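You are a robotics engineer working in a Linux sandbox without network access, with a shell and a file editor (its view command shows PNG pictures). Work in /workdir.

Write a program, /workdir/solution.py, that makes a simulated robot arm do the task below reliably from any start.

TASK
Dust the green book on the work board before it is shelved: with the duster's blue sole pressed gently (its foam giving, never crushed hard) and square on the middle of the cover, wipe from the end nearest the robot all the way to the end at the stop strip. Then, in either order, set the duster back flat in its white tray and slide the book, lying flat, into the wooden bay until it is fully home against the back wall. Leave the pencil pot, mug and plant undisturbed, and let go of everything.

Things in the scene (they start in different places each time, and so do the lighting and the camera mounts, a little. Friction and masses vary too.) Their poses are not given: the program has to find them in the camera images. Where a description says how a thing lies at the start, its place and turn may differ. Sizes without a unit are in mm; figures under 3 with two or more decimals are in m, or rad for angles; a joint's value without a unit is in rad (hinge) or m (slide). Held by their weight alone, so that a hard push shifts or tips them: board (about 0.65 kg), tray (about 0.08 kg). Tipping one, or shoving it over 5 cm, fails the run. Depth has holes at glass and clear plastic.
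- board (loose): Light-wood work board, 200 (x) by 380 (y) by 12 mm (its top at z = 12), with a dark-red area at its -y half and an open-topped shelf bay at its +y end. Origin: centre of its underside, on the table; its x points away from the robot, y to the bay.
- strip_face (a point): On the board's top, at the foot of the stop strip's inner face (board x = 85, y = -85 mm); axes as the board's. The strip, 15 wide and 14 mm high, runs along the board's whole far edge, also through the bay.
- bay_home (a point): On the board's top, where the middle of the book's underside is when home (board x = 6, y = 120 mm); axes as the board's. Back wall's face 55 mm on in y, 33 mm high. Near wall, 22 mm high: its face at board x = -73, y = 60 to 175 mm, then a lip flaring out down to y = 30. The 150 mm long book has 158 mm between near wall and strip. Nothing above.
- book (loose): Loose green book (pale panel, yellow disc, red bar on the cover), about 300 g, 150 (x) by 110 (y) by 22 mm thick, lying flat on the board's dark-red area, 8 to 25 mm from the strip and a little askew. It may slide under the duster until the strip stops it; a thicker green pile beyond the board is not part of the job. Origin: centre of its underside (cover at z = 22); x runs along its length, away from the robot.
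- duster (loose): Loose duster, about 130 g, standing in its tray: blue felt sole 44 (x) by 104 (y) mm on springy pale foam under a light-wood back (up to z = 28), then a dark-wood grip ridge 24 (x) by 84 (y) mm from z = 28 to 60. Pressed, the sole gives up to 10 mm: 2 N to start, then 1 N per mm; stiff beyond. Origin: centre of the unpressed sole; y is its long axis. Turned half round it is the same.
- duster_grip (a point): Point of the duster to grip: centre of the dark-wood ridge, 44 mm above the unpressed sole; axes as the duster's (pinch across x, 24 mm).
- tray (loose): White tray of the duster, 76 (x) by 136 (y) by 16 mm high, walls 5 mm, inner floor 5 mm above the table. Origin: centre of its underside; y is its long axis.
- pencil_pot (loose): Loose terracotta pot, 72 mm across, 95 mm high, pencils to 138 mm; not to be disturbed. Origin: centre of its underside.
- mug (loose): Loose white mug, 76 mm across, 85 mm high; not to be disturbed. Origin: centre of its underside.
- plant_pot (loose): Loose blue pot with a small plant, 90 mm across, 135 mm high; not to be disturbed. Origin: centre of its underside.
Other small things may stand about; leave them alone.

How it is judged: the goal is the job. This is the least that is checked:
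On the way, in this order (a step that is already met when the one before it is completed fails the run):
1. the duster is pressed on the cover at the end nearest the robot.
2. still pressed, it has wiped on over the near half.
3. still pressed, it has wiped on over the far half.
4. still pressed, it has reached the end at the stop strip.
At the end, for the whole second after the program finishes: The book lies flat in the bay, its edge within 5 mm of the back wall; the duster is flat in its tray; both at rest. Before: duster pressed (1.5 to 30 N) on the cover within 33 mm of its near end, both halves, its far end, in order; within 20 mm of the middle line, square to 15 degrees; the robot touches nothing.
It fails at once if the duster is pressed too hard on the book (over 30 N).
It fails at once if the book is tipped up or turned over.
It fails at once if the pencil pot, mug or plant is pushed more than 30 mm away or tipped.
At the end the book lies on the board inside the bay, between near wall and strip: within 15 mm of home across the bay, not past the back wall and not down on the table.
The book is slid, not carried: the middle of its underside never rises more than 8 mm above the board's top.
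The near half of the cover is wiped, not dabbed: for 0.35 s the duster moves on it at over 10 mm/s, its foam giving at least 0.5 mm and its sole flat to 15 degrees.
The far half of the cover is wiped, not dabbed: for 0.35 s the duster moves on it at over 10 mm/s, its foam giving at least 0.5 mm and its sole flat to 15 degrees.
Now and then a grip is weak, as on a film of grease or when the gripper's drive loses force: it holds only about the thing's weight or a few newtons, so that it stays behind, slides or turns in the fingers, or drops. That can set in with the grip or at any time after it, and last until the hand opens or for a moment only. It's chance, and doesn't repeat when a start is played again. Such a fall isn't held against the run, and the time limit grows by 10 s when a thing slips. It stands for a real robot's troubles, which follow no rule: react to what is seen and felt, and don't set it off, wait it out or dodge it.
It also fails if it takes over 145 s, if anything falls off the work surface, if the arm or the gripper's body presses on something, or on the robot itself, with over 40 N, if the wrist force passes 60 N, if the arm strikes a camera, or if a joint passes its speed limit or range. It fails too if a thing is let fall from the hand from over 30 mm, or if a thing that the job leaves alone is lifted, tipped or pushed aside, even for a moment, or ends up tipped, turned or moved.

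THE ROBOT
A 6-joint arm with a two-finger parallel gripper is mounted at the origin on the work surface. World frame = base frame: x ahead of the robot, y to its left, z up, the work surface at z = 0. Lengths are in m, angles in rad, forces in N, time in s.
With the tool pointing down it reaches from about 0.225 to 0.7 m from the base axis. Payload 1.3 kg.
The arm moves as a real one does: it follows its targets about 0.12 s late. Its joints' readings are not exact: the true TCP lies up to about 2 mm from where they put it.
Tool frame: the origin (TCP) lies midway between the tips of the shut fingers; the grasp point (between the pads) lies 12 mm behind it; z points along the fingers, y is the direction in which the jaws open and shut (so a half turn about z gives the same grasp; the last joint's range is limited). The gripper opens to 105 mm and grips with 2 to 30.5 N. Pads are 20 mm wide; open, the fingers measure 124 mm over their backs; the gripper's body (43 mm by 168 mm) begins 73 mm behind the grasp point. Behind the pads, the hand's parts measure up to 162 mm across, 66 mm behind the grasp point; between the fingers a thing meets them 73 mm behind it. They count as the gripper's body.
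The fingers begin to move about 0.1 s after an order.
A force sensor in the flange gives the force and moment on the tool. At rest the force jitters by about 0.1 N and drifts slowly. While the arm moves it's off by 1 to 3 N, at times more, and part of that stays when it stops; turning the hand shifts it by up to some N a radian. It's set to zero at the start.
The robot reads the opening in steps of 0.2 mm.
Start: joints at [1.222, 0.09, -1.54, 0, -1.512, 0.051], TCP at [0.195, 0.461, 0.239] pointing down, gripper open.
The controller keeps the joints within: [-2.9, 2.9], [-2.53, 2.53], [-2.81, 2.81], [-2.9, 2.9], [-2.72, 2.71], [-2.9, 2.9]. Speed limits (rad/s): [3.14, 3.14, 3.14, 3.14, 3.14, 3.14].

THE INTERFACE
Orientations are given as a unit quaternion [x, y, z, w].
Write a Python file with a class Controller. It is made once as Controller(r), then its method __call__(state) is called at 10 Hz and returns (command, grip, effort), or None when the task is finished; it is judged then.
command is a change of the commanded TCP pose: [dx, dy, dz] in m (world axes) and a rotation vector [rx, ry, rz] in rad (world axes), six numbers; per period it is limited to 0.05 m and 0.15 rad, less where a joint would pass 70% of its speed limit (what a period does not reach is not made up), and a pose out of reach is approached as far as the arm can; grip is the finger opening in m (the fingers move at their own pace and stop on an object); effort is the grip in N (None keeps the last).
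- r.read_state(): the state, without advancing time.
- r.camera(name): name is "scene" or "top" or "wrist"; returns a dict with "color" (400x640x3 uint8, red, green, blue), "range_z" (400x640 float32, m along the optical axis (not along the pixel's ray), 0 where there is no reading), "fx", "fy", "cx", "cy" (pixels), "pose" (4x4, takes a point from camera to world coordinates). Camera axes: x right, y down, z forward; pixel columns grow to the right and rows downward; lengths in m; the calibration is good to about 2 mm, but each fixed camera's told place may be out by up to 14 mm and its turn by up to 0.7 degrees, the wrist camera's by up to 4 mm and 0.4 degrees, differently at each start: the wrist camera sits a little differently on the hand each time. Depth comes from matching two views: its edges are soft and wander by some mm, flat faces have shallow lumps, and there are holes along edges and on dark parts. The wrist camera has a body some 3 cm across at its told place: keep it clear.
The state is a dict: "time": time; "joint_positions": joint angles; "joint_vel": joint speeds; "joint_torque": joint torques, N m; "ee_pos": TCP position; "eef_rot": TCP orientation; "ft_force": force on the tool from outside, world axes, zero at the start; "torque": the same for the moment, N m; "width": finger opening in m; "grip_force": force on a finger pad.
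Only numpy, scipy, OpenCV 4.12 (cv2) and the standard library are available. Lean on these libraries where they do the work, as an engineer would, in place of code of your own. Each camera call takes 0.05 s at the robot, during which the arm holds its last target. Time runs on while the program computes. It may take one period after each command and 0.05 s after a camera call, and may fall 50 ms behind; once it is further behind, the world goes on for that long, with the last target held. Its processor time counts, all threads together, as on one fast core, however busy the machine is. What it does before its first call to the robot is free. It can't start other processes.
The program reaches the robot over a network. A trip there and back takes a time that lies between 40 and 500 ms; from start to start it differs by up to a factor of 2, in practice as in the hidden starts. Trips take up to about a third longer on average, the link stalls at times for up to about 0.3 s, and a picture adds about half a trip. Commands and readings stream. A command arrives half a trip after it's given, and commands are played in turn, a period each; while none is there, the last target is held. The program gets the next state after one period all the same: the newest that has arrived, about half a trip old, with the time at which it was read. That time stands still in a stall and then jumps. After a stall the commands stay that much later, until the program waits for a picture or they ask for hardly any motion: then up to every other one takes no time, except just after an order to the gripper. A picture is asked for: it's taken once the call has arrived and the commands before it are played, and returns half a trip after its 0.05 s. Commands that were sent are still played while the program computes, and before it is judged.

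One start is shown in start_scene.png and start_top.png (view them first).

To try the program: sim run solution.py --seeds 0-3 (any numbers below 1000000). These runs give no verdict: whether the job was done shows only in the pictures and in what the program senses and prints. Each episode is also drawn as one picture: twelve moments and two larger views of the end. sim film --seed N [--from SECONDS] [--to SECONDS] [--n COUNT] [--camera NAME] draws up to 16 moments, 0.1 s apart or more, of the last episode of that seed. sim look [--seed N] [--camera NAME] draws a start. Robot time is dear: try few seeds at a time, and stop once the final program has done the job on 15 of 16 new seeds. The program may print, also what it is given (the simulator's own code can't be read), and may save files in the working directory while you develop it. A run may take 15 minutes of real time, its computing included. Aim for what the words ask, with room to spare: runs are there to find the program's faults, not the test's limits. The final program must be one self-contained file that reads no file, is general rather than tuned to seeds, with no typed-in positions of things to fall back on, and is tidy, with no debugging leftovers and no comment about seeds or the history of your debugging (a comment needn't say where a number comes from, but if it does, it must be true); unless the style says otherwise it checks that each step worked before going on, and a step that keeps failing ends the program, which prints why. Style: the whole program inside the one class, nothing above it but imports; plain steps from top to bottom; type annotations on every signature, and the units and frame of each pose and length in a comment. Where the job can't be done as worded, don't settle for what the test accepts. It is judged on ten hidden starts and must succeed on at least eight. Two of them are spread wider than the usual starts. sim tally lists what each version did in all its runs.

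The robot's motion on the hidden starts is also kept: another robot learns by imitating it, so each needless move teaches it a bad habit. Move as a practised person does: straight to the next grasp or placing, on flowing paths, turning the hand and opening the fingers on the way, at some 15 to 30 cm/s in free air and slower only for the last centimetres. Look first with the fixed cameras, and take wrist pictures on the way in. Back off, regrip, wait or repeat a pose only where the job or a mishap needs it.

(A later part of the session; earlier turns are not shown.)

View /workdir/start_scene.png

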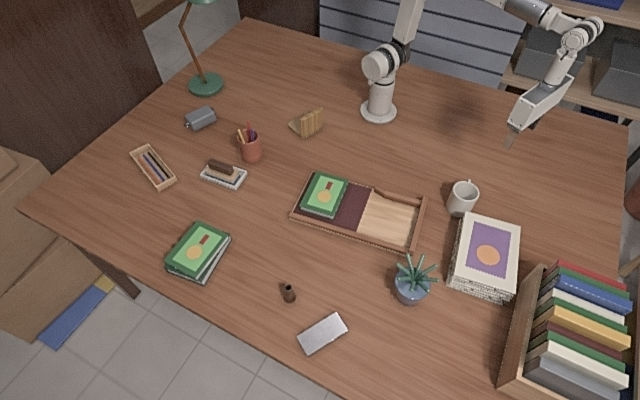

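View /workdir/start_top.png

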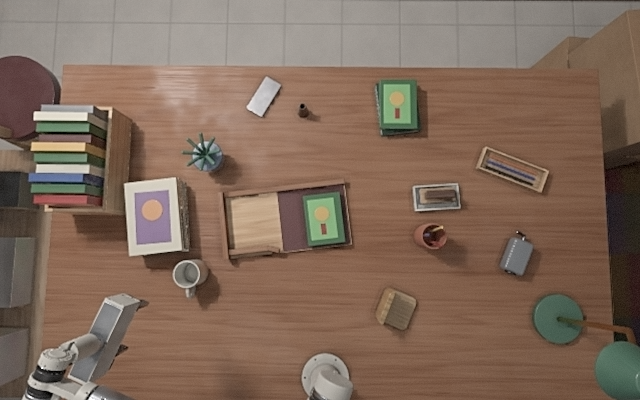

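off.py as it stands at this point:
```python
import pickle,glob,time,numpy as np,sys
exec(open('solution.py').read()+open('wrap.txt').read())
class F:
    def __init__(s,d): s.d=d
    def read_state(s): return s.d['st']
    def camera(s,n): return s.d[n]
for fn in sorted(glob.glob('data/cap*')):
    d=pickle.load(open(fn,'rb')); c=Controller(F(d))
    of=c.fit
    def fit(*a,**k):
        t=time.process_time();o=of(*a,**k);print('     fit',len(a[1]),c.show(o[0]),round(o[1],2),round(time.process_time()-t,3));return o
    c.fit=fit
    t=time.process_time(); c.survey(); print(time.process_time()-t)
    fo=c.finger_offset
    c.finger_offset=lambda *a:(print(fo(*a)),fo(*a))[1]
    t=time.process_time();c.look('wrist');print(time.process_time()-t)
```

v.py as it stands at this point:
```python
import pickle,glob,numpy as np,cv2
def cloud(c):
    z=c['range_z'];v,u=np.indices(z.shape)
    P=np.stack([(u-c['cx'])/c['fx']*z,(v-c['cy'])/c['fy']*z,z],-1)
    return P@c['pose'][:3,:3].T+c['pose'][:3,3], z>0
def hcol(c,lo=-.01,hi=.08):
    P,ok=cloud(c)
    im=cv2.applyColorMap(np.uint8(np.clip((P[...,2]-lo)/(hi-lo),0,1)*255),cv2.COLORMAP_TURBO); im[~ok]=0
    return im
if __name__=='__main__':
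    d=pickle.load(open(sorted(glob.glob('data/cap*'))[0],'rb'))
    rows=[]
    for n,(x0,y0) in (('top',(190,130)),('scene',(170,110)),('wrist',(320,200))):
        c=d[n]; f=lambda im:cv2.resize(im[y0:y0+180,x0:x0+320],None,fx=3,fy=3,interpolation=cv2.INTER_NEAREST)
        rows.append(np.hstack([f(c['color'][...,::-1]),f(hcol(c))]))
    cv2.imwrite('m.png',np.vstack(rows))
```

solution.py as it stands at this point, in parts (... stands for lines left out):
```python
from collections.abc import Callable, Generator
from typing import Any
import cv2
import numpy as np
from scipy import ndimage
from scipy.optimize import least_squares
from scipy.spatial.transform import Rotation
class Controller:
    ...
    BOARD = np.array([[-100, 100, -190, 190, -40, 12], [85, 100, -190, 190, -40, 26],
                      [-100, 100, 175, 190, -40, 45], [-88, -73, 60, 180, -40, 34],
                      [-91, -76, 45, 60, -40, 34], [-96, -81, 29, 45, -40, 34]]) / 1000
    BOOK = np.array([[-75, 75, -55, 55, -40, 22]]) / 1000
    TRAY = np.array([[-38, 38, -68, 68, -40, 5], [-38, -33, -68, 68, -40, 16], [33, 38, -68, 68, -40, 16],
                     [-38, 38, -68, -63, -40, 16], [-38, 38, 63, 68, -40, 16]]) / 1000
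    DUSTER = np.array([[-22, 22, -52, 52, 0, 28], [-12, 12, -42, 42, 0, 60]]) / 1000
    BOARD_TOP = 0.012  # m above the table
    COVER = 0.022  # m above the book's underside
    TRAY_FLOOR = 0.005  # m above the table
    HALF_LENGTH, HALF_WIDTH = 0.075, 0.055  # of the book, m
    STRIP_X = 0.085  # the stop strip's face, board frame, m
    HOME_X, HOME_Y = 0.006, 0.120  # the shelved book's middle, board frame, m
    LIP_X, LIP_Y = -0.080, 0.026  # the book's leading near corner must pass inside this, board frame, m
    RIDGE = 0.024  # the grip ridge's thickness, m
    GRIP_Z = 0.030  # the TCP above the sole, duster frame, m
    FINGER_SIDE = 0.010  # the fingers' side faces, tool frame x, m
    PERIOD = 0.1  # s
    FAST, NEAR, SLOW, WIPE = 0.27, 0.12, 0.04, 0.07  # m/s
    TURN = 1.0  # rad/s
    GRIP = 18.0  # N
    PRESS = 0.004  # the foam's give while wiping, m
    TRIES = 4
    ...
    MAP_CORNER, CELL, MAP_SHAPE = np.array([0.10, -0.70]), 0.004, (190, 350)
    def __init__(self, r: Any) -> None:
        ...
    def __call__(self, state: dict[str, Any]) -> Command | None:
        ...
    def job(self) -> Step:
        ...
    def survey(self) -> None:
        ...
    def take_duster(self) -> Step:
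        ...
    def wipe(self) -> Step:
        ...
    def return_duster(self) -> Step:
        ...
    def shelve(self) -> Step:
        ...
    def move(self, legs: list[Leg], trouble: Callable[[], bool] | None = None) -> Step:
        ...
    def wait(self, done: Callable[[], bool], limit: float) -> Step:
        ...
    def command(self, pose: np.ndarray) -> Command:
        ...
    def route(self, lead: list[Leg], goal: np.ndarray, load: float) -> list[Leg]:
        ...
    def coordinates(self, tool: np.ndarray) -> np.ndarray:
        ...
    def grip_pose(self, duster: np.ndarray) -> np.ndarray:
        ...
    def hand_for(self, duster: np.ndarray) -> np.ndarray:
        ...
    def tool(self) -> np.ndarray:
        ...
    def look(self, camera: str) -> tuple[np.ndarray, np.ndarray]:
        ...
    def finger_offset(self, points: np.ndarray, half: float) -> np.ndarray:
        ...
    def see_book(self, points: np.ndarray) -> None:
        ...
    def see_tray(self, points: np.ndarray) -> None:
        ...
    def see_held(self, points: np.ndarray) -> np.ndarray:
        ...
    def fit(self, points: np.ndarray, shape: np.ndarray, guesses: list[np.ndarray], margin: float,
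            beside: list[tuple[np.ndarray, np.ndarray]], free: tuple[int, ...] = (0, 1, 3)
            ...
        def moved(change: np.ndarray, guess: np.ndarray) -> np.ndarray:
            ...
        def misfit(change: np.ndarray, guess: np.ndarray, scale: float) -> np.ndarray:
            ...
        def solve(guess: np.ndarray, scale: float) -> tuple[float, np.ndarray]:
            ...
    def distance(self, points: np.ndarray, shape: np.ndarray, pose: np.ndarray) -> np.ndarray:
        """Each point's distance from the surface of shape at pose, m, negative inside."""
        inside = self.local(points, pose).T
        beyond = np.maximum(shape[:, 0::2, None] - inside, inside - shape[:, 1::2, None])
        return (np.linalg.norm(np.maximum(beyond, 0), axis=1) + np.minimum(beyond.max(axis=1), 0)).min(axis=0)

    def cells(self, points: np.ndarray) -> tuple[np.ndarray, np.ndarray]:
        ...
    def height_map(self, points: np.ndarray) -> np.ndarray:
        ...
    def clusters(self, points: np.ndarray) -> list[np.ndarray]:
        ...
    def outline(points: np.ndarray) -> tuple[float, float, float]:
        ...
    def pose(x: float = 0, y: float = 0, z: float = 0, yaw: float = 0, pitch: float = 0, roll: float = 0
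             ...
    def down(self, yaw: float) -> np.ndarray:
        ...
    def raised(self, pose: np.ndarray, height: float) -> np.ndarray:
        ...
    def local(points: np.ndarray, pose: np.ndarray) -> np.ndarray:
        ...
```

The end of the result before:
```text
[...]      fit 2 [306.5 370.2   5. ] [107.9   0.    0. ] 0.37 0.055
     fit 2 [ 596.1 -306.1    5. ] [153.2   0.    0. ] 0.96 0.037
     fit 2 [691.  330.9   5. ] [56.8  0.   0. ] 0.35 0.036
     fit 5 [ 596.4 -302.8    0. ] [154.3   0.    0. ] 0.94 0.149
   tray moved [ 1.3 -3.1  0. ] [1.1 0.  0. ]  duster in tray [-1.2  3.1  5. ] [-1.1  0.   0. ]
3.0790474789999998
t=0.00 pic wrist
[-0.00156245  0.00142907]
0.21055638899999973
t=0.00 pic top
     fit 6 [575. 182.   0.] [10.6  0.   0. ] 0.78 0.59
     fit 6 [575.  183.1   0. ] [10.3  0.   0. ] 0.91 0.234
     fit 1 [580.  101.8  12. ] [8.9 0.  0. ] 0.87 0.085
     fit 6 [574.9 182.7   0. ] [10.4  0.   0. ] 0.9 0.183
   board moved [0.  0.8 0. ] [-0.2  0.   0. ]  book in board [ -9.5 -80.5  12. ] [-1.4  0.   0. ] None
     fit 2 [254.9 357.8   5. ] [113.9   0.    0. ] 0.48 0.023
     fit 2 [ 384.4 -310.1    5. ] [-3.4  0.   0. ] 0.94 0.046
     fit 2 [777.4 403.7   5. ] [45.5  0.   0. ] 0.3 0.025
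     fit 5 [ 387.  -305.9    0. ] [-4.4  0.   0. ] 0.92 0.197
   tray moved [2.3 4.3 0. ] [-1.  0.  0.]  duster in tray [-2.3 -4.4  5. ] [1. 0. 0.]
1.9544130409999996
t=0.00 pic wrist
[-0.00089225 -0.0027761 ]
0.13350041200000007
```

```bash
cd /workdir; python3 - <<'E'
s=open('solution.py').read()
s=s.replace('''        inside = self.local(points, pose).T
        beyond = np.maximum(shape[:, 0::2, None] - inside, inside - shape[:, 1::2, None])
        return (np.linalg.norm(np.maximum(beyond, 0), axis=1) + np.minimum(beyond.max(axis=1), 0)).min(axis=0)
''','''        inside = pose[:3, :3].T @ points.T - (pose[:3, 3] @ pose[:3, :3])[:, None]
        nearest = np.full(len(points), np.inf)
        for box in shape:
            beyond = np.maximum(box[0::2, None] - inside, inside - box[1::2, None])
            outside = np.sqrt(np.sum(np.maximum(beyond, 0) ** 2, axis=0))
            nearest = np.minimum(nearest, outside + np.minimum(beyond.max(axis=0), 0))
        return nearest
''')
open('solution.py','w').write(s)
E
OMP_NUM_THREADS=1 OPENBLAS_NUM_THREADS=1 python3 off.py | head -20; cat solution.py wrap.txt > dev.py; sim run dev.py --seeds 0-1
```

```text
t=0.00 pic top
     fit 6 [457.6 128.1   0. ] [-15.   0.   0.] 0.77 0.315
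     fit 6 [458.6 128.7   0. ] [-14.5   0.    0. ] 0.9 0.094
     fit 1 [437.6  96.6  12. ] [-13.1   0.    0. ] 0.88 0.054
     fit 6 [458.2 128.5   0. ] [-14.5   0.    0. ] 0.9 0.081
   board moved [0.5 0.6 0. ] [0.5 0.  0. ]  book in board [-12.  -36.1  12. ] [1.4 0.  0. ] None
     fit 2 [284.1 412.4   5. ] [112.   0.   0.] 0.46 0.032
     fit 2 [306.5 370.2   5. ] [107.9   0.    0. ] 0.37 0.059
     fit 2 [ 596.1 -306.1    5. ] [153.2   0.    0. ] 0.96 0.036
     fit 2 [691.  330.9   5. ] [56.8  0.   0. ] 0.35 0.036
     fit 5 [ 596.4 -302.8    0. ] [154.3   0.    0. ] 0.94 0.082
   tray moved [ 1.3 -3.1  0. ] [1.1 0.  0. ]  duster in tray [-1.2  3.1  5. ] [-1.1  0.   0. ]
1.671986138
t=0.00 pic wrist
[-0.00156245  0.00142907]
0.15933324700000018
t=0.00 pic top
     fit 6 [575. 182.   0.] [10.6  0.   0. ] 0.78 0.305
     fit 6 [575.  183.1   0. ] [10.3  0.   0. ] 0.91 0.11
     fit 1 [580.  101.8  12. ] [8.9 0.  0. ] 0.87 0.056
seed 0: ran (30.46 s, 1.08 s of it while the program computed)
  peaks (forces smoothed over 0.04 s; joint_speed as a share of its limit): {'wrist_N': 8.42, 'joint_speed': 0.27}
  printed:
    t=0.44 pic top
       board moved [0.5 0.6 0. ] [0.5 0.  0. ]  book in board [-12.  -36.1  12. ] [1.4 0.  0. ] None
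       tray moved [ 1.3 -3.1  0. ] [1.1 0.  0. ]  duster in tray [-1.2  3.1  5. ] [-1.1  0.   0. ]
    t=5.33 pic wrist
       tray moved [3.5 2.4 0. ] [0.6 0.  0. ]  duster in tray [-2.2  1.8  5. ] [-2.2  0.   0. ]
    t=11.01 pic wrist
       held change [ 0.  -0.7  1.2] [-0.   0.   0.2]
       board moved [-10.3  -1.1   0. ] [0.7 0.  0. ]  book in board [-11.4 -37.7  12. ] [2. 0. 0.] None
    t=18.38 pic wrist
       held change [-0.   0.1 -1.4] [-0.  0.  0.]
       tray moved [-0.2 -0.   0. ] [0.1 0.  0. ]  duster in tray [ 0.5  0.2 49.1] [-0.1  0.  -0. ]
    t=23.27 pic wrist
       board moved [-0.9 -2.3  0. ] [0.2 0.  0. ]  book in board [-10.7 -36.1  12. ] [1.7 0.  0. ] None
    t=28.85 pic wrist
       board moved [3.5 1.2 0. ] [-0.1  0.   0. ]  book in board [  2.4 118.6  12. ] [-0.  0.  0.] None
    /workdir/data/run_1799217333364.pkl
seed 1: ran (30.73 s, 1.3 s of it while the program computed)
  peaks (forces smoothed over 0.04 s; joint_speed as a share of its limit): {'wrist_N': 6.8, 'joint_speed': 0.32}
  printed:
    t=0.46 pic top
       board moved [0.  0.8 0. ] [-0.2  0.   0. ]  book in board [ -9.5 -80.5  12. ] [-1.4  0.   0. ] None
       tray moved [2.3 4.3 0. ] [-1.  0.  0.]  duster in tray [-2.3 -4.4  5. ] [1. 0. 0.]
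    t=5.03 pic wrist
       tray moved [ 6.5 -5.9  0. ] [-0.2  0.   0. ]  duster in tray [-2.7 -2.3  5. ] [1.2 0.  0. ]
    t=10.63 pic wrist
       held change [-0.   0.9  1.3] [-0.   0.  -0.2]
       board moved [ 1.5 -4.6  0. ] [0. 0. 0.]  book in board [-10.8 -82.9  12. ] [-0.8  0.   0. ] None
    t=18.32 pic wrist
       held change [-0.   1.8  1. ] [0. 0. 0.]
       tray moved [-5.1  2.4  0. ] [0. 0. 0.]  duster in tray [ 4.8 -0.1 51.5] [-0.  -0.   0.1]
    t=23.27 pic wrist
       board moved [4.7 0.1 0. ] [-0.1  0.   0. ]  book in board [-11.5 -83.3  12. ] [-0.6  0.   0. ] None
    t=29.09 pic wrist
       board moved [0.7 0.1 0. ] [0. 0. 0.]  book in board [  5.1 119.2  12. ] [0.6 0.  0. ] None
    /workdir/data/run_1799217338790.pkl
seed 0 drawn, picture: /workdir/pics/film_4_0.png
seed 1 drawn, picture: /workdir/pics/film_4_1.png
2 run
```

View /workdir/pics/film_4_0.png

```bash
cd /workdir; cat > tr.py <<'E'
import pickle,glob,sys,numpy as np
np.set_printoptions(suppress=True,linewidth=200)
fn=sorted(glob.glob('data/run*'))[int(sys.argv[1])]
L=pickle.load(open(fn,'rb'))
a,b,k=[float(x) for x in sys.argv[2:5]]
f=lambda v,n=1:' '.join('%6.*f'%(n,x) for x in v)
for st,T,o,n in L['tr'][::int(k)]:
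    if a<=st['time']<=b: print('%5.2f'%st['time'],'cmd',f(T[:3,3]*1e3),'ee',f(st['ee_pos']*1e3),'F',f(st['ft_force']),'w %.0f %.1f g %.1f'%(o*1e3,st['width']*1e3,st['grip_force']),n)
E
python3 tr.py 0 4 40 1
cat > pv.py <<'E'
import pickle,glob,sys,cv2
from v import *
L=pickle.load(open(sorted(glob.glob('data/run*'))[int(sys.argv[1])],'rb'))
ims=[]
for n,c,st,T,_ in L['pics']:
    if n=='wrist':
        print(st['time'],np.round((st['ee_pos']-T[:3,3])*1e3,2),np.round((np.linalg.inv(T)@c['pose'])[:3,3]*1e3,2))
    if c: ims.append(c['color'][...,::-1])
while len(ims)%3: ims.append(ims[0]*0)
cv2.imwrite('m.png',np.vstack([np.hstack(ims[i:i+3]) for i in range(0,len(ims),3)]))
E
python3 pv.py 0
```

View /workdir/m.png

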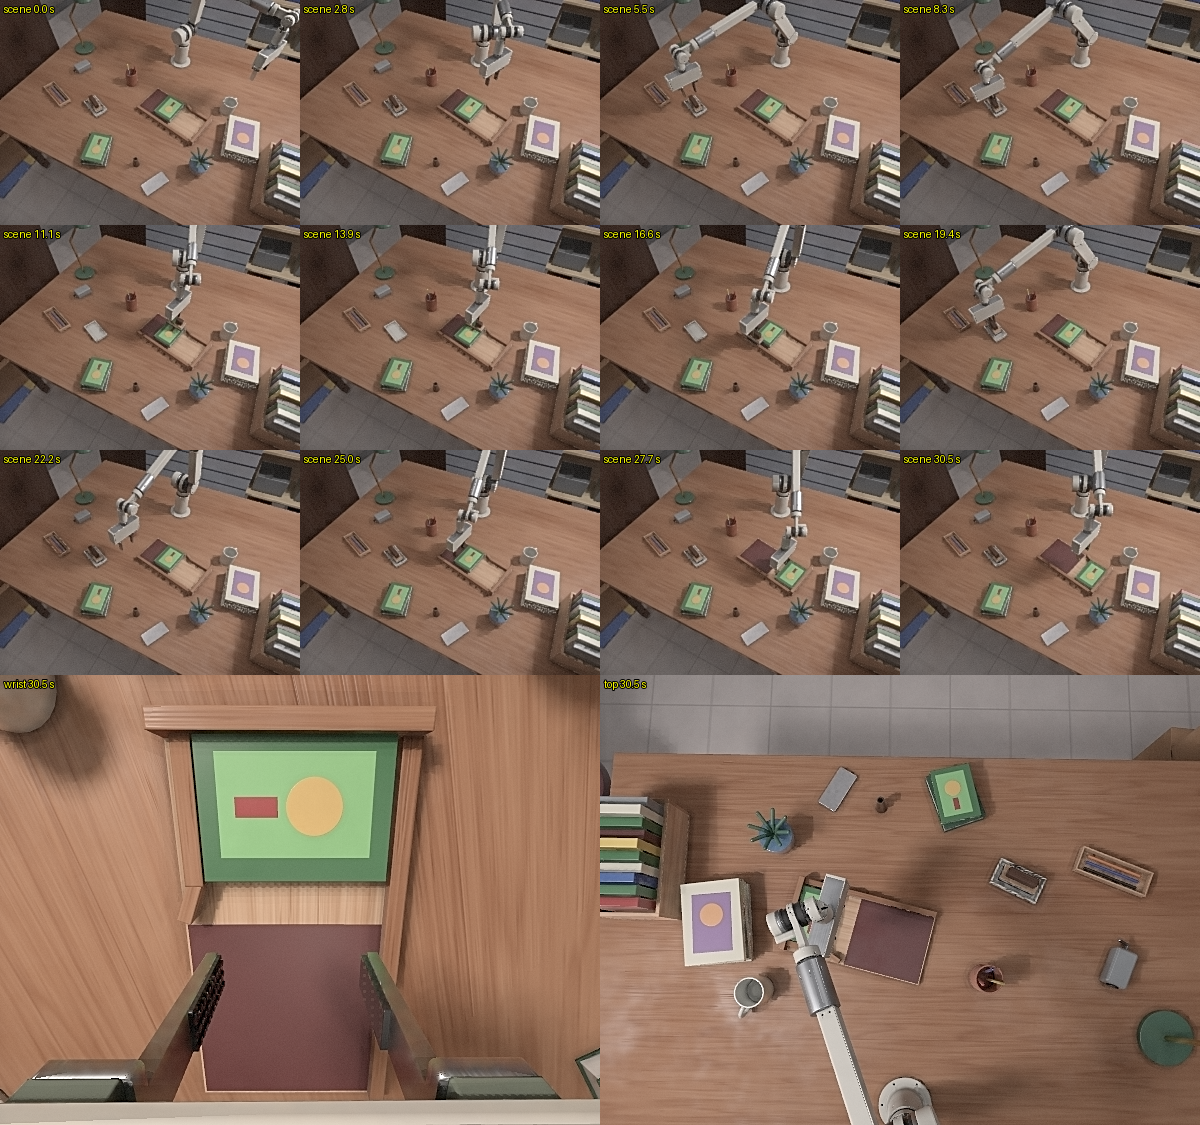

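```text
 4.06 cmd  577.9 -271.3  125.4 ee  492.7 -109.7  153.7 F    0.5   -0.3    1.5 w 55 55.0 g 0.0 take_duster/move
 4.16 cmd  588.0 -290.6  122.4 ee  504.9 -132.9  150.3 F    0.5   -2.5   -0.7 w 55 55.0 g 0.0 take_duster/move
 4.26 cmd  594.1 -302.2  120.6 ee  517.5 -156.2  146.9 F    0.6   -1.0    1.1 w 55 55.0 g 0.0 take_duster/move
 4.30 cmd  596.1 -306.1  120.0 ee  522.8 -166.0  145.5 F    0.8   -0.4    0.6 w 55 55.0 g 0.0 take_duster/move
 4.47 cmd  596.1 -306.1  120.0 ee  543.2 -204.7  139.9 F    0.2    1.6   -1.3 w 55 55.0 g 0.0 take_duster/move
 4.53 cmd  596.0 -306.1  118.2 ee  550.3 -218.3  137.9 F    1.0    1.6   -0.8 w 55 55.0 g 0.0 take_duster/move
 5.53 cmd  595.7 -306.1  112.7 ee  596.1 -306.0  120.6 F    0.4   -0.1   -0.1 w 55 55.0 g 0.0 take_duster/move
 5.65 cmd  595.1 -306.1  103.7 ee  596.2 -306.0  120.4 F    0.1    0.1    0.3 w 55 55.0 g 0.0 take_duster/move
 5.76 cmd  594.5 -306.1   92.8 ee  596.2 -306.0  120.3 F    0.4   -0.1    0.0 w 55 55.0 g 0.0 take_duster/move
 5.88 cmd  593.9 -306.0   81.9 ee  596.2 -306.0  120.3 F    0.3   -0.2    0.2 w 55 55.0 g 0.0 take_duster/move
 5.94 cmd  593.6 -306.0   71.0 ee  596.2 -306.0  120.3 F    0.3    0.0   -0.1 w 55 55.0 g 0.0 take_duster/move
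 6.06 cmd  593.4 -306.0   60.5 ee  596.4 -306.1  120.0 F    0.4    0.2    0.1 w 55 55.0 g 0.0 take_duster/move
 6.14 cmd  593.4 -306.0   51.5 ee  597.6 -306.7  118.7 F    0.1    0.2    0.6 w 55 55.0 g 0.0 take_duster/move
 6.26 cmd  593.4 -306.0   44.9 ee  597.0 -306.6  109.9 F   -0.6   -0.7    0.7 w 55 55.0 g 0.0 take_duster/move
 6.34 cmd  593.4 -306.0   40.5 ee  595.8 -306.4  100.4 F   -0.1   -0.3    0.6 w 55 55.0 g 0.0 take_duster/move
 6.41 cmd  593.4 -306.0   37.4 ee  594.9 -306.2   92.5 F    0.2   -0.0   -0.0 w 55 55.0 g 0.0 take_duster/move
 6.58 cmd  593.4 -306.0   35.6 ee  593.7 -306.0   73.8 F   -0.4   -0.4    0.1 w 55 55.0 g 0.0 take_duster/move
 6.67 cmd  593.4 -306.0   35.0 ee  593.5 -306.0   64.1 F    1.6   -0.2   -0.1 w 55 55.0 g 0.0 take_duster/move
 6.75 cmd  593.4 -306.0   35.0 ee  593.4 -306.0   56.1 F    0.5   -0.2    0.3 w 55 55.0 g 0.0 take_duster/move
 6.88 cmd  593.4 -306.0   35.0 ee  593.3 -305.9   46.7 F    0.7   -0.1    0.7 w 0 55.0 g 0.0 take_duster/wait
 6.97 cmd  593.4 -306.0   35.0 ee  593.4 -305.9   42.2 F    0.2   -0.2    0.2 w 0 55.0 g 0.0 take_duster/wait
 7.06 cmd  593.4 -306.0   35.0 ee  593.5 -306.0   39.0 F    0.3   -0.1    0.2 w 0 55.0 g 0.0 take_duster/wait
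 7.16 cmd  593.4 -306.0   35.0 ee  593.5 -306.0   36.8 F    0.6    0.7    0.9 w 0 55.0 g 0.0 take_duster/wait
 7.26 cmd  593.4 -306.0   35.0 ee  593.5 -306.0   35.7 F    0.4    0.3   -0.1 w 0 55.0 g 0.0 take_duster/wait
 7.37 cmd  593.4 -306.0   35.0 ee  593.5 -306.0   35.5 F    0.6    0.2   -0.0 w 0 55.0 g 0.0 take_duster/wait
 7.42 cmd  593.4 -306.0   35.0 ee  593.6 -306.0   35.5 F    0.5    0.1   -0.2 w 0 55.0 g 0.0 take_duster/wait
 7.57 cmd  593.4 -306.0   35.0 ee  593.6 -306.0   35.5 F    0.7   -0.0    0.2 w 0 33.8 g 0.0 take_duster/wait
 7.67 cmd  593.4 -306.0   36.9 ee  593.6 -306.1   35.4 F    0.9    0.2   -0.1 w 0 23.9 g 17.9 wipe/move
 7.76 cmd  593.4 -306.0   42.6 ee  593.6 -306.1   35.4 F    1.0    0.3    0.0 w 0 23.9 g 17.9 wipe/move
 7.87 cmd  593.4 -306.0   52.2 ee  593.6 -306.1   35.4 F    0.9    0.1    0.1 w 0 23.9 g 17.9 wipe/move
 7.97 cmd  593.3 -305.7   63.5 ee  593.6 -306.1   35.4 F    0.8    0.1    0.0 w 0 23.9 g 17.9 wipe/move
 8.07 cmd  591.0 -301.3   72.9 ee  593.6 -306.1   35.4 F    1.1    0.4    0.1 w 0 23.9 g 17.9 wipe/move
 8.17 cmd  584.9 -289.3   78.6 ee  593.6 -306.1   35.4 F    0.9    0.2    0.1 w 0 23.9 g 17.9 wipe/move
 8.21 cmd  575.0 -269.8   80.8 ee  593.6 -306.1   35.4 F    1.0    0.2    0.3 w 0 23.9 g 17.9 wipe/move
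 8.35 cmd  563.3 -246.8   81.3 ee  592.6 -305.6   35.5 F    0.6   -0.9    1.0 w 0 23.9 g 18.0 wipe/move
 8.47 cmd  551.6 -223.9   81.8 ee  589.6 -304.2   38.5 F   -0.2   -0.2   -1.9 w 0 23.9 g 17.9 wipe/move
 8.57 cmd  539.9 -200.9   82.3 ee  590.4 -304.6   49.0 F    1.2   -0.4   -2.8 w 0 23.9 g 17.9 wipe/move
 8.66 cmd  528.2 -177.9   82.8 ee  591.2 -304.9   62.0 F    0.7   -2.1   -2.5 w 0 23.9 g 17.9 wipe/move
 8.76 cmd  516.6 -154.9   83.3 ee  590.6 -301.3   75.0 F    2.7   -0.2   -0.8 w 0 23.9 g 17.9 wipe/move
 8.84 cmd  504.9 -131.9   83.8 ee  585.3 -290.9   80.7 F    0.1   -0.6   -1.8 w 0 23.9 g 17.9 wipe/move
 8.94 cmd  493.2 -108.9   84.3 ee  575.8 -272.0   82.9 F   -1.0   -1.4   -1.7 w 0 23.9 g 17.9 wipe/move
 9.01 cmd  481.5  -85.9   84.8 ee  568.2 -257.0   83.4 F    0.7   -0.4   -0.0 w 0 23.9 g 17.9 wipe/move
 9.11 cmd  469.8  -62.9   85.3 ee  556.6 -233.8   84.0 F   -1.0   -0.6   -1.3 w 0 23.9 g 17.9 wipe/move
 9.28 cmd  458.1  -40.0   85.8 ee  537.3 -195.2   85.0 F    0.4   -0.2   -0.7 w 0 23.9 g 17.9 wipe/move
 9.36 cmd  446.4  -17.0   86.3 ee  527.6 -176.0   85.4 F    0.4    0.8   -1.1 w 0 23.9 g 17.9 wipe/move
 9.45 cmd  434.7    6.0   86.8 ee  517.0 -154.8   85.9 F    0.2    0.1   -0.1 w 0 23.9 g 17.9 wipe/move
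 9.57 cmd  423.0   29.0   87.3 ee  503.5 -127.9   86.6 F    0.7   -0.6   -1.1 w 0 23.9 g 17.9 wipe/move
 9.67 cmd  411.3   52.0   87.8 ee  491.9 -104.8   87.1 F    0.3   -1.0    0.0 w 0 23.9 g 17.9 wipe/move
 9.76 cmd  399.7   75.0   88.3 ee  481.3  -83.7   87.6 F    0.5   -0.0   -1.1 w 0 23.9 g 17.9 wipe/move
 9.87 cmd  389.9   94.1   88.7 ee  468.7  -58.6   88.2 F   -1.1   -0.2   -1.7 w 0 23.9 g 17.9 wipe/move
 9.97 cmd  384.1  105.6   88.9 ee  457.1  -35.5   88.7 F   -2.9    1.0   -2.9 w 0 23.9 g 17.9 wipe/move
10.07 cmd  382.1  109.5   89.0 ee  445.5  -12.4   89.2 F   -0.4    1.2   -2.7 w 0 23.9 g 17.9 wipe/move
10.15 cmd  382.1  109.5   89.0 ee  436.0    6.8   89.7 F   -0.7    1.8   -2.6 w 0 23.9 g 17.9 wipe/move
10.25 cmd  381.2  109.2   87.4 ee  424.8   30.0   90.2 F   -3.0    0.7   -1.2 w 0 23.9 g 17.9 wipe/move
11.32 cmd  378.6  108.6   82.6 ee  382.3  109.5   89.7 F   -1.6   -0.0   -1.6 w 0 23.9 g 17.9 wipe/move
11.42 cmd  375.2  107.8   75.7 ee  382.3  109.5   89.6 F   -1.5   -0.2   -1.5 w 0 23.9 g 17.9 wipe/move
11.53 cmd  372.7  107.2   69.2 ee  382.2  109.6   89.6 F   -1.6    0.1   -1.2 w 0 23.9 g 17.9 wipe/move
11.63 cmd  371.9  107.0   64.5 ee  382.2  109.6   89.6 F   -1.6    0.0   -1.2 w 0 23.9 g 17.9 wipe/move
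11.70 cmd  371.9  107.0   61.4 ee  382.1  109.5   89.5 F   -1.4   -0.1   -1.3 w 0 23.9 g 17.9 wipe/move
11.82 cmd  371.9  107.0   59.5 ee  380.9  109.1   87.8 F   -1.4   -0.1   -1.4 w 0 23.9 g 17.9 wipe/move
11.92 cmd  371.9  107.0   58.8 ee  379.9  108.8   84.9 F   -0.0    0.1   -0.5 w 0 23.9 g 17.9 wipe/move
12.03 cmd  371.9  107.0   58.8 ee  376.6  107.8   78.5 F   -1.3   -0.5   -1.7 w 0 23.9 g 17.9 wipe/move
12.12 cmd  371.9  107.0   58.8 ee  373.5  107.1   72.0 F   -0.8   -0.2   -1.4 w 0 23.9 g 17.9 wipe/wait
12.22 cmd  371.9  107.0   58.8 ee  372.1  106.8   67.4 F   -1.7    0.4   -1.1 w 0 23.9 g 17.9 wipe/wait
12.33 cmd  371.9  107.0   58.8 ee  372.7  107.2   65.0 F   -1.4    0.8   -0.5 w 0 23.9 g 17.9 wipe/wait
12.42 cmd  371.9  107.0   58.8 ee  372.9  107.3   63.4 F   -3.4    0.5    1.7 w 0 23.9 g 17.9 wipe/wait
12.51 cmd  371.9  107.0   58.8 ee  373.0  107.3   62.0 F   -3.0    0.5    3.2 w 0 23.9 g 17.9 wipe/wait
12.62 cmd  371.9  107.0   58.8 ee  373.0  107.3   61.0 F   -3.1   -0.1    4.4 w 0 23.9 g 17.9 wipe/wait
12.72 cmd  371.9  107.0   58.8 ee  373.0  107.3   60.6 F   -2.9    0.0    4.9 w 0 23.9 g 17.9 wipe/wait
12.82 cmd  371.9  107.0   58.8 ee  373.0  107.3   60.3 F   -2.4   -0.2    4.8 w 0 23.9 g 17.9 wipe/wait
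12.92 cmd  371.9  107.0   58.8 ee  372.9  107.3   60.1 F   -2.1   -0.2    5.1 w 0 23.9 g 17.9 wipe/wait
12.94 cmd  371.9  107.0   58.8 ee  372.9  107.3   60.1 F   -1.8   -0.3    5.3 w 0 23.9 g 17.9 wipe/wait
13.06 cmd  373.0  106.8   58.8 ee  372.9  107.3   60.0 F   -1.6   -0.3    5.3 w 0 23.9 g 17.9 wipe/move
13.22 cmd  376.3  106.0   58.8 ee  372.9  107.3   60.0 F   -1.7   -0.5    5.5 w 0 23.9 g 17.9 wipe/move
13.30 cmd  381.8  104.8   58.8 ee  372.9  107.3   60.0 F   -1.7   -0.5    5.1 w 0 23.9 g 17.9 wipe/move
13.41 cmd  388.4  103.2   58.8 ee  372.9  107.3   60.0 F   -1.7   -0.5    5.4 w 0 23.9 g 17.9 wipe/move
13.51 cmd  395.0  101.7   58.8 ee  372.9  107.3   60.0 F   -1.6   -0.3    5.5 w 0 23.9 g 17.9 wipe/move
13.61 cmd  401.6  100.2   58.8 ee  372.9  107.3   60.0 F   -1.5   -0.2    5.5 w 0 23.9 g 17.9 wipe/move
13.71 cmd  408.2   98.7   58.8 ee  372.9  107.3   59.7 F   -1.4   -0.3    5.8 w 0 23.9 g 17.9 wipe/move
13.83 cmd  414.8   97.2   58.8 ee  373.1  107.3   58.1 F   -5.4    0.2    7.3 w 0 23.9 g 17.9 wipe/move
13.93 cmd  421.4   95.7   58.8 ee  375.9  106.7   57.4 F   -5.9    0.8    7.9 w 0 23.9 g 17.9 wipe/move
14.03 cmd  428.0   94.2   58.8 ee  381.5  105.4   57.6 F   -5.7    1.5    7.9 w 0 23.9 g 17.9 wipe/move
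14.10 cmd  434.6   92.6   58.8 ee  385.9  104.5   57.6 F   -5.5    1.5    8.7 w 0 23.9 g 17.9 wipe/move
14.23 cmd  441.2   91.1   58.8 ee  394.7  102.6   57.6 F   -5.5    1.1    7.5 w 0 23.9 g 17.9 wipe/move
14.32 cmd  447.8   89.6   58.8 ee  400.7  101.2   57.6 F   -4.9    1.4    7.3 w 0 23.9 g 17.9 wipe/move
14.43 cmd  454.4   88.1   58.8 ee  407.3   99.7   57.6 F   -5.3    1.0    7.1 w 0 23.9 g 17.9 wipe/move
14.53 cmd  461.0   86.6   58.8 ee  414.0   98.3   57.6 F   -4.8    1.3    8.1 w 0 23.9 g 17.9 wipe/move
14.58 cmd  467.6   85.1   58.8 ee  417.8   97.4   57.6 F   -4.5    1.2    6.7 w 0 23.9 g 17.9 wipe/move
14.72 cmd  474.2   83.5   58.8 ee  427.4   95.4   57.7 F   -5.2    0.3    7.7 w 0 23.9 g 17.9 wipe/move
14.83 cmd  480.8   82.0   58.8 ee  434.8   93.9   57.7 F   -5.7    1.1    7.0 w 0 23.9 g 17.9 wipe/move
14.88 cmd  487.4   80.5   58.8 ee  438.2   93.2   57.7 F   -5.3    0.2    6.8 w 0 23.9 g 17.9 wipe/move
14.97 cmd  494.0   79.0   58.8 ee  444.3   91.8   57.7 F   -5.4    1.5    7.4 w 0 23.9 g 17.9 wipe/move
15.12 cmd  499.5   77.7   58.8 ee  453.6   89.8   57.7 F   -5.0    1.3    7.8 w 0 23.9 g 17.9 wipe/move
15.22 cmd  502.8   77.0   58.8 ee  460.2   88.3   57.7 F   -4.6    1.1    7.2 w 0 23.9 g 17.9 wipe/move
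15.28 cmd  503.9   76.7   58.8 ee  464.1   87.4   57.7 F   -4.6    1.0    7.1 w 0 23.9 g 17.9 wipe/move
15.41 cmd  503.9   76.7   58.8 ee  472.9   85.5   57.8 F   -4.8    0.4    8.2 w 0 23.9 g 17.9 wipe/move
15.51 cmd  503.9   76.7   60.8 ee  479.5   84.0   57.8 F   -4.8    0.7    7.5 w 0 23.9 g 17.9 return_duster/move
15.62 cmd  503.9   76.7   66.6 ee  487.2   82.3   57.8 F   -3.3    1.3    7.5 w 0 23.9 g 17.9 return_duster/move
15.72 cmd  504.7   73.1   74.6 ee  492.9   81.0   57.8 F   -4.1    1.2    8.1 w 0 23.9 g 17.9 return_duster/move
15.81 cmd  507.4   61.4   80.9 ee  497.4   80.0   57.7 F   -4.7    1.0    7.6 w 0 23.9 g 18.0 return_duster/move
15.88 cmd  512.1   41.2   83.1 ee  499.8   79.4   57.7 F   -4.2    1.2    7.4 w 0 23.9 g 18.0 return_duster/move
16.02 cmd  517.9   16.2   83.2 ee  501.4   79.0   57.6 F   -4.5    1.1    7.6 w 0 23.9 g 18.0 return_duster/move
16.12 cmd  523.8   -9.4   82.9 ee  501.4   79.0   58.0 F   -3.8    1.5    6.8 w 0 23.9 g 17.9 return_duster/move
16.23 cmd  529.7  -35.1   82.7 ee  501.4   79.0   59.6 F   -1.4    1.6    4.7 w 0 23.9 g 17.9 return_duster/move
16.28 cmd  535.6  -60.7   82.3 ee  501.4   78.7   61.6 F   -0.8    2.3    2.8 w 0 23.9 g 17.9 return_duster/move
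16.38 cmd  541.5  -86.3   82.0 ee  500.8   73.8   67.1 F   -2.5    0.2   -1.8 w 0 23.9 g 17.9 return_duster/move
16.52 cmd  547.5 -111.9   81.6 ee  506.2   56.4   76.5 F   -1.6    2.2   -0.3 w 0 23.9 g 17.9 return_duster/move
16.62 cmd  553.4 -137.6   81.2 ee  512.5   35.4   81.8 F   -1.5   -0.0   -1.9 w 0 23.9 g 17.9 return_duster/move
16.73 cmd  559.3 -163.2   80.8 ee  519.3    8.5   83.9 F   -0.9    2.4   -1.4 w 0 23.9 g 17.9 return_duster/move
16.80 cmd  565.2 -188.8   80.5 ee  523.6  -10.8   83.8 F   -0.3    1.1   -1.0 w 0 23.9 g 17.9 return_duster/move
16.93 cmd  571.1 -214.5   80.1 ee  530.9  -42.9   83.4 F    0.2    0.1   -2.0 w 0 23.9 g 17.9 return_duster/move
17.01 cmd  577.1 -240.1   79.7 ee  535.8  -64.2   83.1 F   -0.3   -1.0   -0.8 w 0 23.9 g 17.9 return_duster/move
17.13 cmd  583.0 -265.7   79.4 ee  543.2  -96.3   82.8 F   -0.7    1.1    0.9 w 0 23.9 g 17.9 return_duster/move
17.23 cmd  587.9 -287.1   79.1 ee  548.7 -119.7   82.5 F    0.0   -0.2   -2.1 w 0 23.9 g 17.9 return_duster/move
17.31 cmd  590.9 -299.9   78.9 ee  553.6 -141.0   82.2 F   -2.1    0.4   -1.7 w 0 23.9 g 17.9 return_duster/move
17.41 cmd  591.9 -304.2   78.8 ee  559.6 -166.6   81.9 F   -0.7    0.4   -2.6 w 0 23.9 g 17.9 return_duster/move
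17.48 cmd  591.9 -304.2   78.8 ee  563.5 -183.7   81.7 F    1.2    1.8   -3.0 w 0 23.9 g 17.9 return_duster/move
17.62 cmd  591.9 -304.2   76.9 ee  572.0 -220.0   81.3 F    0.7    2.0   -1.8 w 0 23.9 g 17.9 return_duster/move
18.64 cmd  591.9 -304.2   71.2 ee  591.7 -304.3   79.2 F   -0.1    0.1   -1.1 w 0 23.9 g 17.9 return_duster/move
18.74 cmd  592.0 -304.2   62.6 ee  591.8 -304.3   79.1 F    0.2    0.1   -1.2 w 0 23.9 g 17.9 return_duster/move
18.82 cmd  592.0 -304.2   54.2 ee  591.8 -304.3   79.1 F    0.3    0.0   -1.3 w 0 23.9 g 17.9 return_duster/move
18.93 cmd  592.1 -304.2   48.4 ee  591.8 -304.3   79.1 F    0.1    0.1   -1.3 w 0 23.9 g 17.9 return_duster/move
19.00 cmd  592.1 -304.2   44.3 ee  591.8 -304.3   79.1 F    0.0   -0.3   -1.2 w 0 23.9 g 17.9 return_duster/move
19.07 cmd  592.1 -304.2   40.5 ee  591.7 -304.3   78.7 F   -0.0   -0.2   -1.4 w 0 23.9 g 17.9 return_duster/move
19.25 cmd  592.1 -304.2   37.3 ee  593.4 -305.1   74.6 F   -0.6    0.3   -1.1 w 0 23.9 g 17.9 return_duster/move
19.32 cmd  592.1 -304.2   35.4 ee  593.5 -305.1   71.7 F    0.2   -0.3   -1.1 w 0 23.9 g 17.9 return_duster/move
19.40 cmd  592.1 -304.2   34.7 ee  593.2 -305.0   65.9 F    0.1   -0.5   -2.2 w 0 23.9 g 17.9 return_duster/move
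19.50 cmd  592.1 -304.2   34.7 ee  592.3 -304.6   56.6 F    0.3    0.3   -1.3 w 0 23.9 g 17.9 return_duster/move
19.62 cmd  592.1 -304.2   34.7 ee  591.8 -304.3   48.3 F    0.3    0.8   -1.3 w 70 23.9 g 17.9 return_duster/wait
19.73 cmd  592.1 -304.2   34.7 ee  592.0 -304.4   44.2 F   -0.3    0.1   -0.9 w 70 23.9 g 17.9 return_duster/wait
19.84 cmd  592.1 -304.2   34.7 ee  592.1 -304.4   40.1 F   -0.2   -0.2   -1.7 w 70 23.9 g 17.9 return_duster/wait
19.94 cmd  592.1 -304.2   34.7 ee  592.1 -304.3   37.3 F   -0.0   -0.0   -1.2 w 70 23.9 g 17.9 return_duster/wait
19.98 cmd  592.1 -304.2   34.7 ee  592.0 -304.2   36.4 F    0.1   -0.2   -1.1 w 70 23.9 g 17.9 return_duster/wait
20.13 cmd  592.1 -304.2   34.7 ee  592.2 -304.3   35.5 F   -0.0    0.5    0.0 w 70 23.9 g 17.9 return_duster/wait
20.25 cmd  592.1 -304.2   34.7 ee  592.4 -304.4   35.6 F    0.2    0.3    0.4 w 70 27.7 g 0.0 return_duster/wait
20.31 cmd  592.1 -304.2   36.7 ee  592.3 -304.4   35.5 F    0.1    0.6    0.1 w 70 38.0 g 0.0 shelve/move
20.40 cmd  592.1 -304.2   42.7 ee  592.4 -304.3   35.5 F    0.1    0.2    0.3 w 70 58.0 g 0.0 shelve/move
20.53 cmd  592.1 -304.2   52.7 ee  592.3 -304.3   35.5 F    0.5    0.2    0.1 w 70 69.2 g 0.0 shelve/move
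20.63 cmd  592.1 -304.2   64.6 ee  592.4 -304.3   35.5 F    0.5   -0.0    0.1 w 70 69.9 g 0.0 shelve/move
20.74 cmd  590.3 -301.0   75.0 ee  592.4 -304.3   35.5 F    0.3    0.1    0.1 w 70 69.9 g 0.0 shelve/move
20.81 cmd  584.6 -290.7   82.0 ee  592.4 -304.3   35.5 F    0.2    0.2    0.1 w 70 69.9 g 0.0 shelve/move
20.95 cmd  574.5 -272.5   85.2 ee  592.3 -304.3   35.5 F    0.4    0.3    0.3 w 70 69.9 g 0.0 shelve/move
21.02 cmd  561.9 -249.7   86.1 ee  591.5 -303.9   35.5 F    0.1    0.3    0.3 w 70 69.9 g 0.0 shelve/move
21.14 cmd  548.9 -226.2   86.7 ee  588.6 -302.6   37.9 F    0.1    1.0   -0.5 w 70 69.9 g 0.0 shelve/move
21.24 cmd  535.9 -202.7   87.3 ee  589.4 -302.9   49.4 F    1.4   -0.1    0.0 w 70 69.9 g 0.0 shelve/move
21.34 cmd  522.8 -179.1   87.9 ee  590.5 -303.3   63.9 F    0.7   -0.5    0.5 w 70 69.9 g 0.0 shelve/move
21.43 cmd  509.8 -155.6   88.5 ee  590.4 -300.5   76.2 F    0.3   -0.1    0.5 w 70 69.9 g 0.0 shelve/move
21.50 cmd  496.8 -132.1   89.1 ee  587.6 -294.3   82.6 F    0.8   -0.7   -0.3 w 70 69.9 g 0.0 shelve/move
21.61 cmd  483.8 -108.6   89.7 ee  577.7 -276.5   87.1 F    0.3    0.7   -0.1 w 70 69.9 g 0.0 shelve/move
21.73 cmd  470.7  -85.1   90.3 ee  562.5 -248.7   88.7 F    0.5    0.6    0.4 w 70 69.9 g 0.0 shelve/move
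21.85 cmd  457.7  -61.5   90.9 ee  547.4 -221.1   89.5 F    2.1   -0.2    2.2 w 70 69.9 g 0.0 shelve/move
21.95 cmd  444.7  -38.0   91.5 ee  534.5 -197.4   90.2 F    0.3    1.0    0.5 w 70 69.9 g 0.0 shelve/move
22.04 cmd  431.7  -14.5   92.1 ee  522.6 -175.7   90.7 F   -0.6    0.1    1.1 w 70 69.9 g 0.0 shelve/move
22.13 cmd  420.8    5.1   92.6 ee  510.7 -154.0   91.3 F   -0.4   -0.4    0.1 w 70 69.9 g 0.0 shelve/move
22.15 cmd  414.3   16.8   92.9 ee  508.5 -150.0   91.4 F   -0.4    0.4   -1.1 w 70 69.9 g 0.0 shelve/move
22.15 cmd  412.1   20.8   93.0 ee  508.5 -150.0   91.4 F   -0.4    0.4   -1.1 w 70 69.9 g 0.0 shelve/move
22.43 cmd  412.1   20.8   93.0 ee  471.7  -83.1   93.2 F   -1.0    1.3    0.2 w 70 69.9 g 0.0 shelve/move
22.53 cmd  412.1   20.7   91.1 ee  458.7  -59.5   93.8 F   -1.1    0.6    0.2 w 70 69.9 g 0.0 shelve/move
23.48 cmd  412.1   20.6   85.2 ee  412.5   20.5   93.7 F   -1.2    0.4    0.0 w 70 69.9 g 0.0 shelve/move
23.54 cmd  412.0   20.5   75.5 ee  412.4   20.6   93.6 F   -1.4    0.6    0.3 w 70 69.9 g 0.0 shelve/move
23.62 cmd  412.0   20.3   64.0 ee  412.3   20.7   93.5 F   -1.5    0.3   -0.0 w 70 69.9 g 0.0 shelve/move
23.73 cmd  411.9   20.1   53.1 ee  412.3   20.8   93.5 F   -1.5    0.1    0.2 w 70 69.9 g 0.0 shelve/move
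23.88 cmd  411.9   20.0   43.6 ee  412.2   20.8   93.4 F   -1.3    0.2    0.8 w 70 69.9 g 0.0 shelve/move
23.98 cmd  411.9   20.0   35.3 ee  412.3   20.8   92.3 F   -1.3   -0.2    0.1 w 70 69.9 g 0.0 shelve/move
24.06 cmd  411.9   20.2   27.9 ee  413.0   20.8   88.9 F   -1.8    0.6   -0.3 w 70 69.9 g 0.0 shelve/move
24.06 cmd  412.1   21.2   22.1 ee  413.0   20.8   88.9 F   -1.8    0.6   -0.3 w 70 69.9 g 0.0 shelve/move
24.06 cmd  412.6   23.4   18.9 ee  413.0   20.8   88.9 F   -1.8    0.6   -0.3 w 70 69.9 g 0.0 shelve/move
24.38 cmd  413.4   26.8   18.0 ee  411.0   20.6   55.5 F   -1.9    0.8   -0.4 w 70 69.9 g 0.0 shelve/move
24.46 cmd  415.1   31.2   18.0 ee  410.9   20.6   53.0 F   -2.1   -0.0    0.0 w 70 69.9 g 0.0 shelve/move
24.56 cmd  418.1   36.3   18.0 ee  411.7   20.7   52.9 F   -2.0    0.5    1.1 w 70 69.9 g 0.0 shelve/move
24.67 cmd  422.3   42.2   18.0 ee  413.1   20.9   47.8 F   -2.3    1.0    0.7 w 70 69.9 g 0.0 shelve/move
24.77 cmd  427.0   48.3   18.0 ee  412.1   20.5   37.9 F   -2.2    0.1    0.2 w 70 69.9 g 0.0 shelve/move
24.87 cmd  431.6   54.9   18.0 ee  411.7   20.4   30.5 F   -1.7    0.5   -0.2 w 70 69.9 g 0.0 shelve/move
24.93 cmd  435.6   62.8   18.0 ee  411.8   20.4   26.1 F   -1.6    0.9   -0.1 w 70 69.9 g 0.0 shelve/move
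25.03 cmd  439.0   72.4   18.0 ee  412.1   20.9   21.3 F   -1.1    0.1   -0.7 w 70 69.9 g 0.0 shelve/move
25.14 cmd  441.9   83.3   18.0 ee  412.3   23.8   18.4 F   -1.6   -0.4    0.3 w 70 69.9 g 0.0 shelve/move
25.26 cmd  444.7   94.7   18.0 ee  411.8   28.4   16.3 F   -1.5   -0.8    0.1 w 70 69.9 g 0.0 shelve/move
25.37 cmd  447.4  106.0   18.0 ee  415.0   33.9   16.6 F   -2.2   -0.6   -0.3 w 70 69.9 g 0.3 shelve/move
25.46 cmd  450.1  117.3   18.0 ee  419.2   39.2   17.0 F   -2.8   -0.2   -1.1 w 70 69.9 g 0.5 shelve/move
25.57 cmd  452.9  128.6   18.0 ee  425.5   46.6   17.6 F   -1.2   -1.2   -1.1 w 70 69.9 g 0.4 shelve/move
25.68 cmd  455.6  140.0   18.0 ee  430.4   53.3   18.0 F   -2.6   -0.6   -0.6 w 70 69.9 g 0.5 shelve/move
25.76 cmd  458.2  151.0   18.0 ee  434.0   59.6   18.1 F   -1.9   -0.3    0.4 w 70 69.9 g 0.5 shelve/move
25.87 cmd  460.5  160.4   18.0 ee  438.0   69.3   18.2 F   -1.2   -1.2   -1.0 w 70 69.9 g 0.5 shelve/move
25.98 cmd  462.2  167.3   18.0 ee  441.4   80.7   18.3 F   -2.6   -0.6   -0.5 w 70 69.9 g 0.5 shelve/move
26.07 cmd  463.3  172.1   18.0 ee  444.2   92.0   18.3 F   -1.7   -1.4   -0.3 w 70 69.9 g 0.5 shelve/move
26.15 cmd  464.2  175.8   18.0 ee  446.2  100.5   18.3 F   -0.9   -1.7   -1.3 w 70 69.9 g 0.5 shelve/move
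26.23 cmd  465.0  179.0   18.0 ee  448.5  109.9   18.3 F   -1.8   -1.0   -1.0 w 70 69.9 g 0.5 shelve/move
26.33 cmd  465.5  180.9   18.0 ee  451.2  121.3   18.3 F   -0.9   -1.6   -0.7 w 70 69.9 g 0.5 shelve/move
26.43 cmd  465.6  181.5   18.0 ee  453.7  131.6   18.3 F   -0.9   -1.6   -1.1 w 70 69.9 g 0.5 shelve/move
26.52 cmd  465.6  181.5   18.0 ee  456.4  142.8   18.3 F   -1.4    0.2   -1.5 w 70 69.9 g 0.5 shelve/move
26.67 cmd  465.5  181.0   18.2 ee  459.9  157.3   18.3 F   -1.3    0.4   -0.3 w 70 69.9 g 0.4 shelve/move
26.77 cmd  465.1  179.4   18.9 ee  461.7  165.1   18.3 F   -1.6   -1.2   -1.0 w 70 69.9 g 0.5 shelve/move
26.84 cmd  464.5  176.8   20.3 ee  462.8  169.3   18.3 F   -3.0   -1.0   -0.4 w 70 69.9 g 0.5 shelve/move
26.92 cmd  463.9  174.3   25.8 ee  463.5  172.6   18.3 F   -1.6   -0.5   -0.8 w 70 69.9 g 0.5 shelve/move
26.92 cmd  463.5  172.8   38.8 ee  463.5  172.6   18.3 F   -1.6   -0.5   -0.8 w 70 69.9 g 0.5 shelve/move
27.18 cmd  463.4  172.3   59.1 ee  465.4  180.3   18.3 F   -1.8   -2.2    0.6 w 70 69.9 g 1.2 shelve/move
27.27 cmd  463.4  172.3   82.8 ee  465.5  180.8   18.3 F   -1.8   -1.7    0.4 w 70 69.9 g 1.1 shelve/move
27.37 cmd  463.4  172.3  106.5 ee  465.5  180.9   18.3 F   -1.7   -1.9    0.0 w 70 69.9 g 1.1 shelve/move
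27.47 cmd  463.4  172.3  126.2 ee  465.5  180.9   18.4 F   -1.3   -1.3   -0.1 w 70 69.9 g 0.8 shelve/move
27.57 cmd  463.4  172.3  138.1 ee  465.5  180.6   18.8 F   -1.1    0.6   -0.2 w 70 69.9 g 0.0 shelve/move
27.68 cmd  463.4  172.3  142.0 ee  464.9  177.9   22.6 F   -1.6    0.7   -1.2 w 70 69.9 g 0.0 shelve/move
27.77 cmd  463.4  172.3  142.0 ee  463.5  174.9   31.3 F   -1.1    0.9   -0.0 w 70 69.9 g 0.0 shelve/move
27.88 cmd  463.4  172.3  142.0 ee  460.8  172.3   45.3 F   -2.0   -1.1   -0.5 w 70 69.9 g 0.0 
5.3333 [-0.17  0.12  1.25] [  83.34    3.09 -148.2 ]
11.0083 [ 0.65 -0.28  1.  ] [  82.15    6.91 -147.25]
18.375 [-0.33  0.06  0.5 ] [  83.26    3.44 -145.26]
23.275 [ 0.73 -0.15  1.05] [  82.44    6.71 -147.28]
28.85 [-0.27  0.06 -0.1 ] [  83.09    4.25 -142.98]
```

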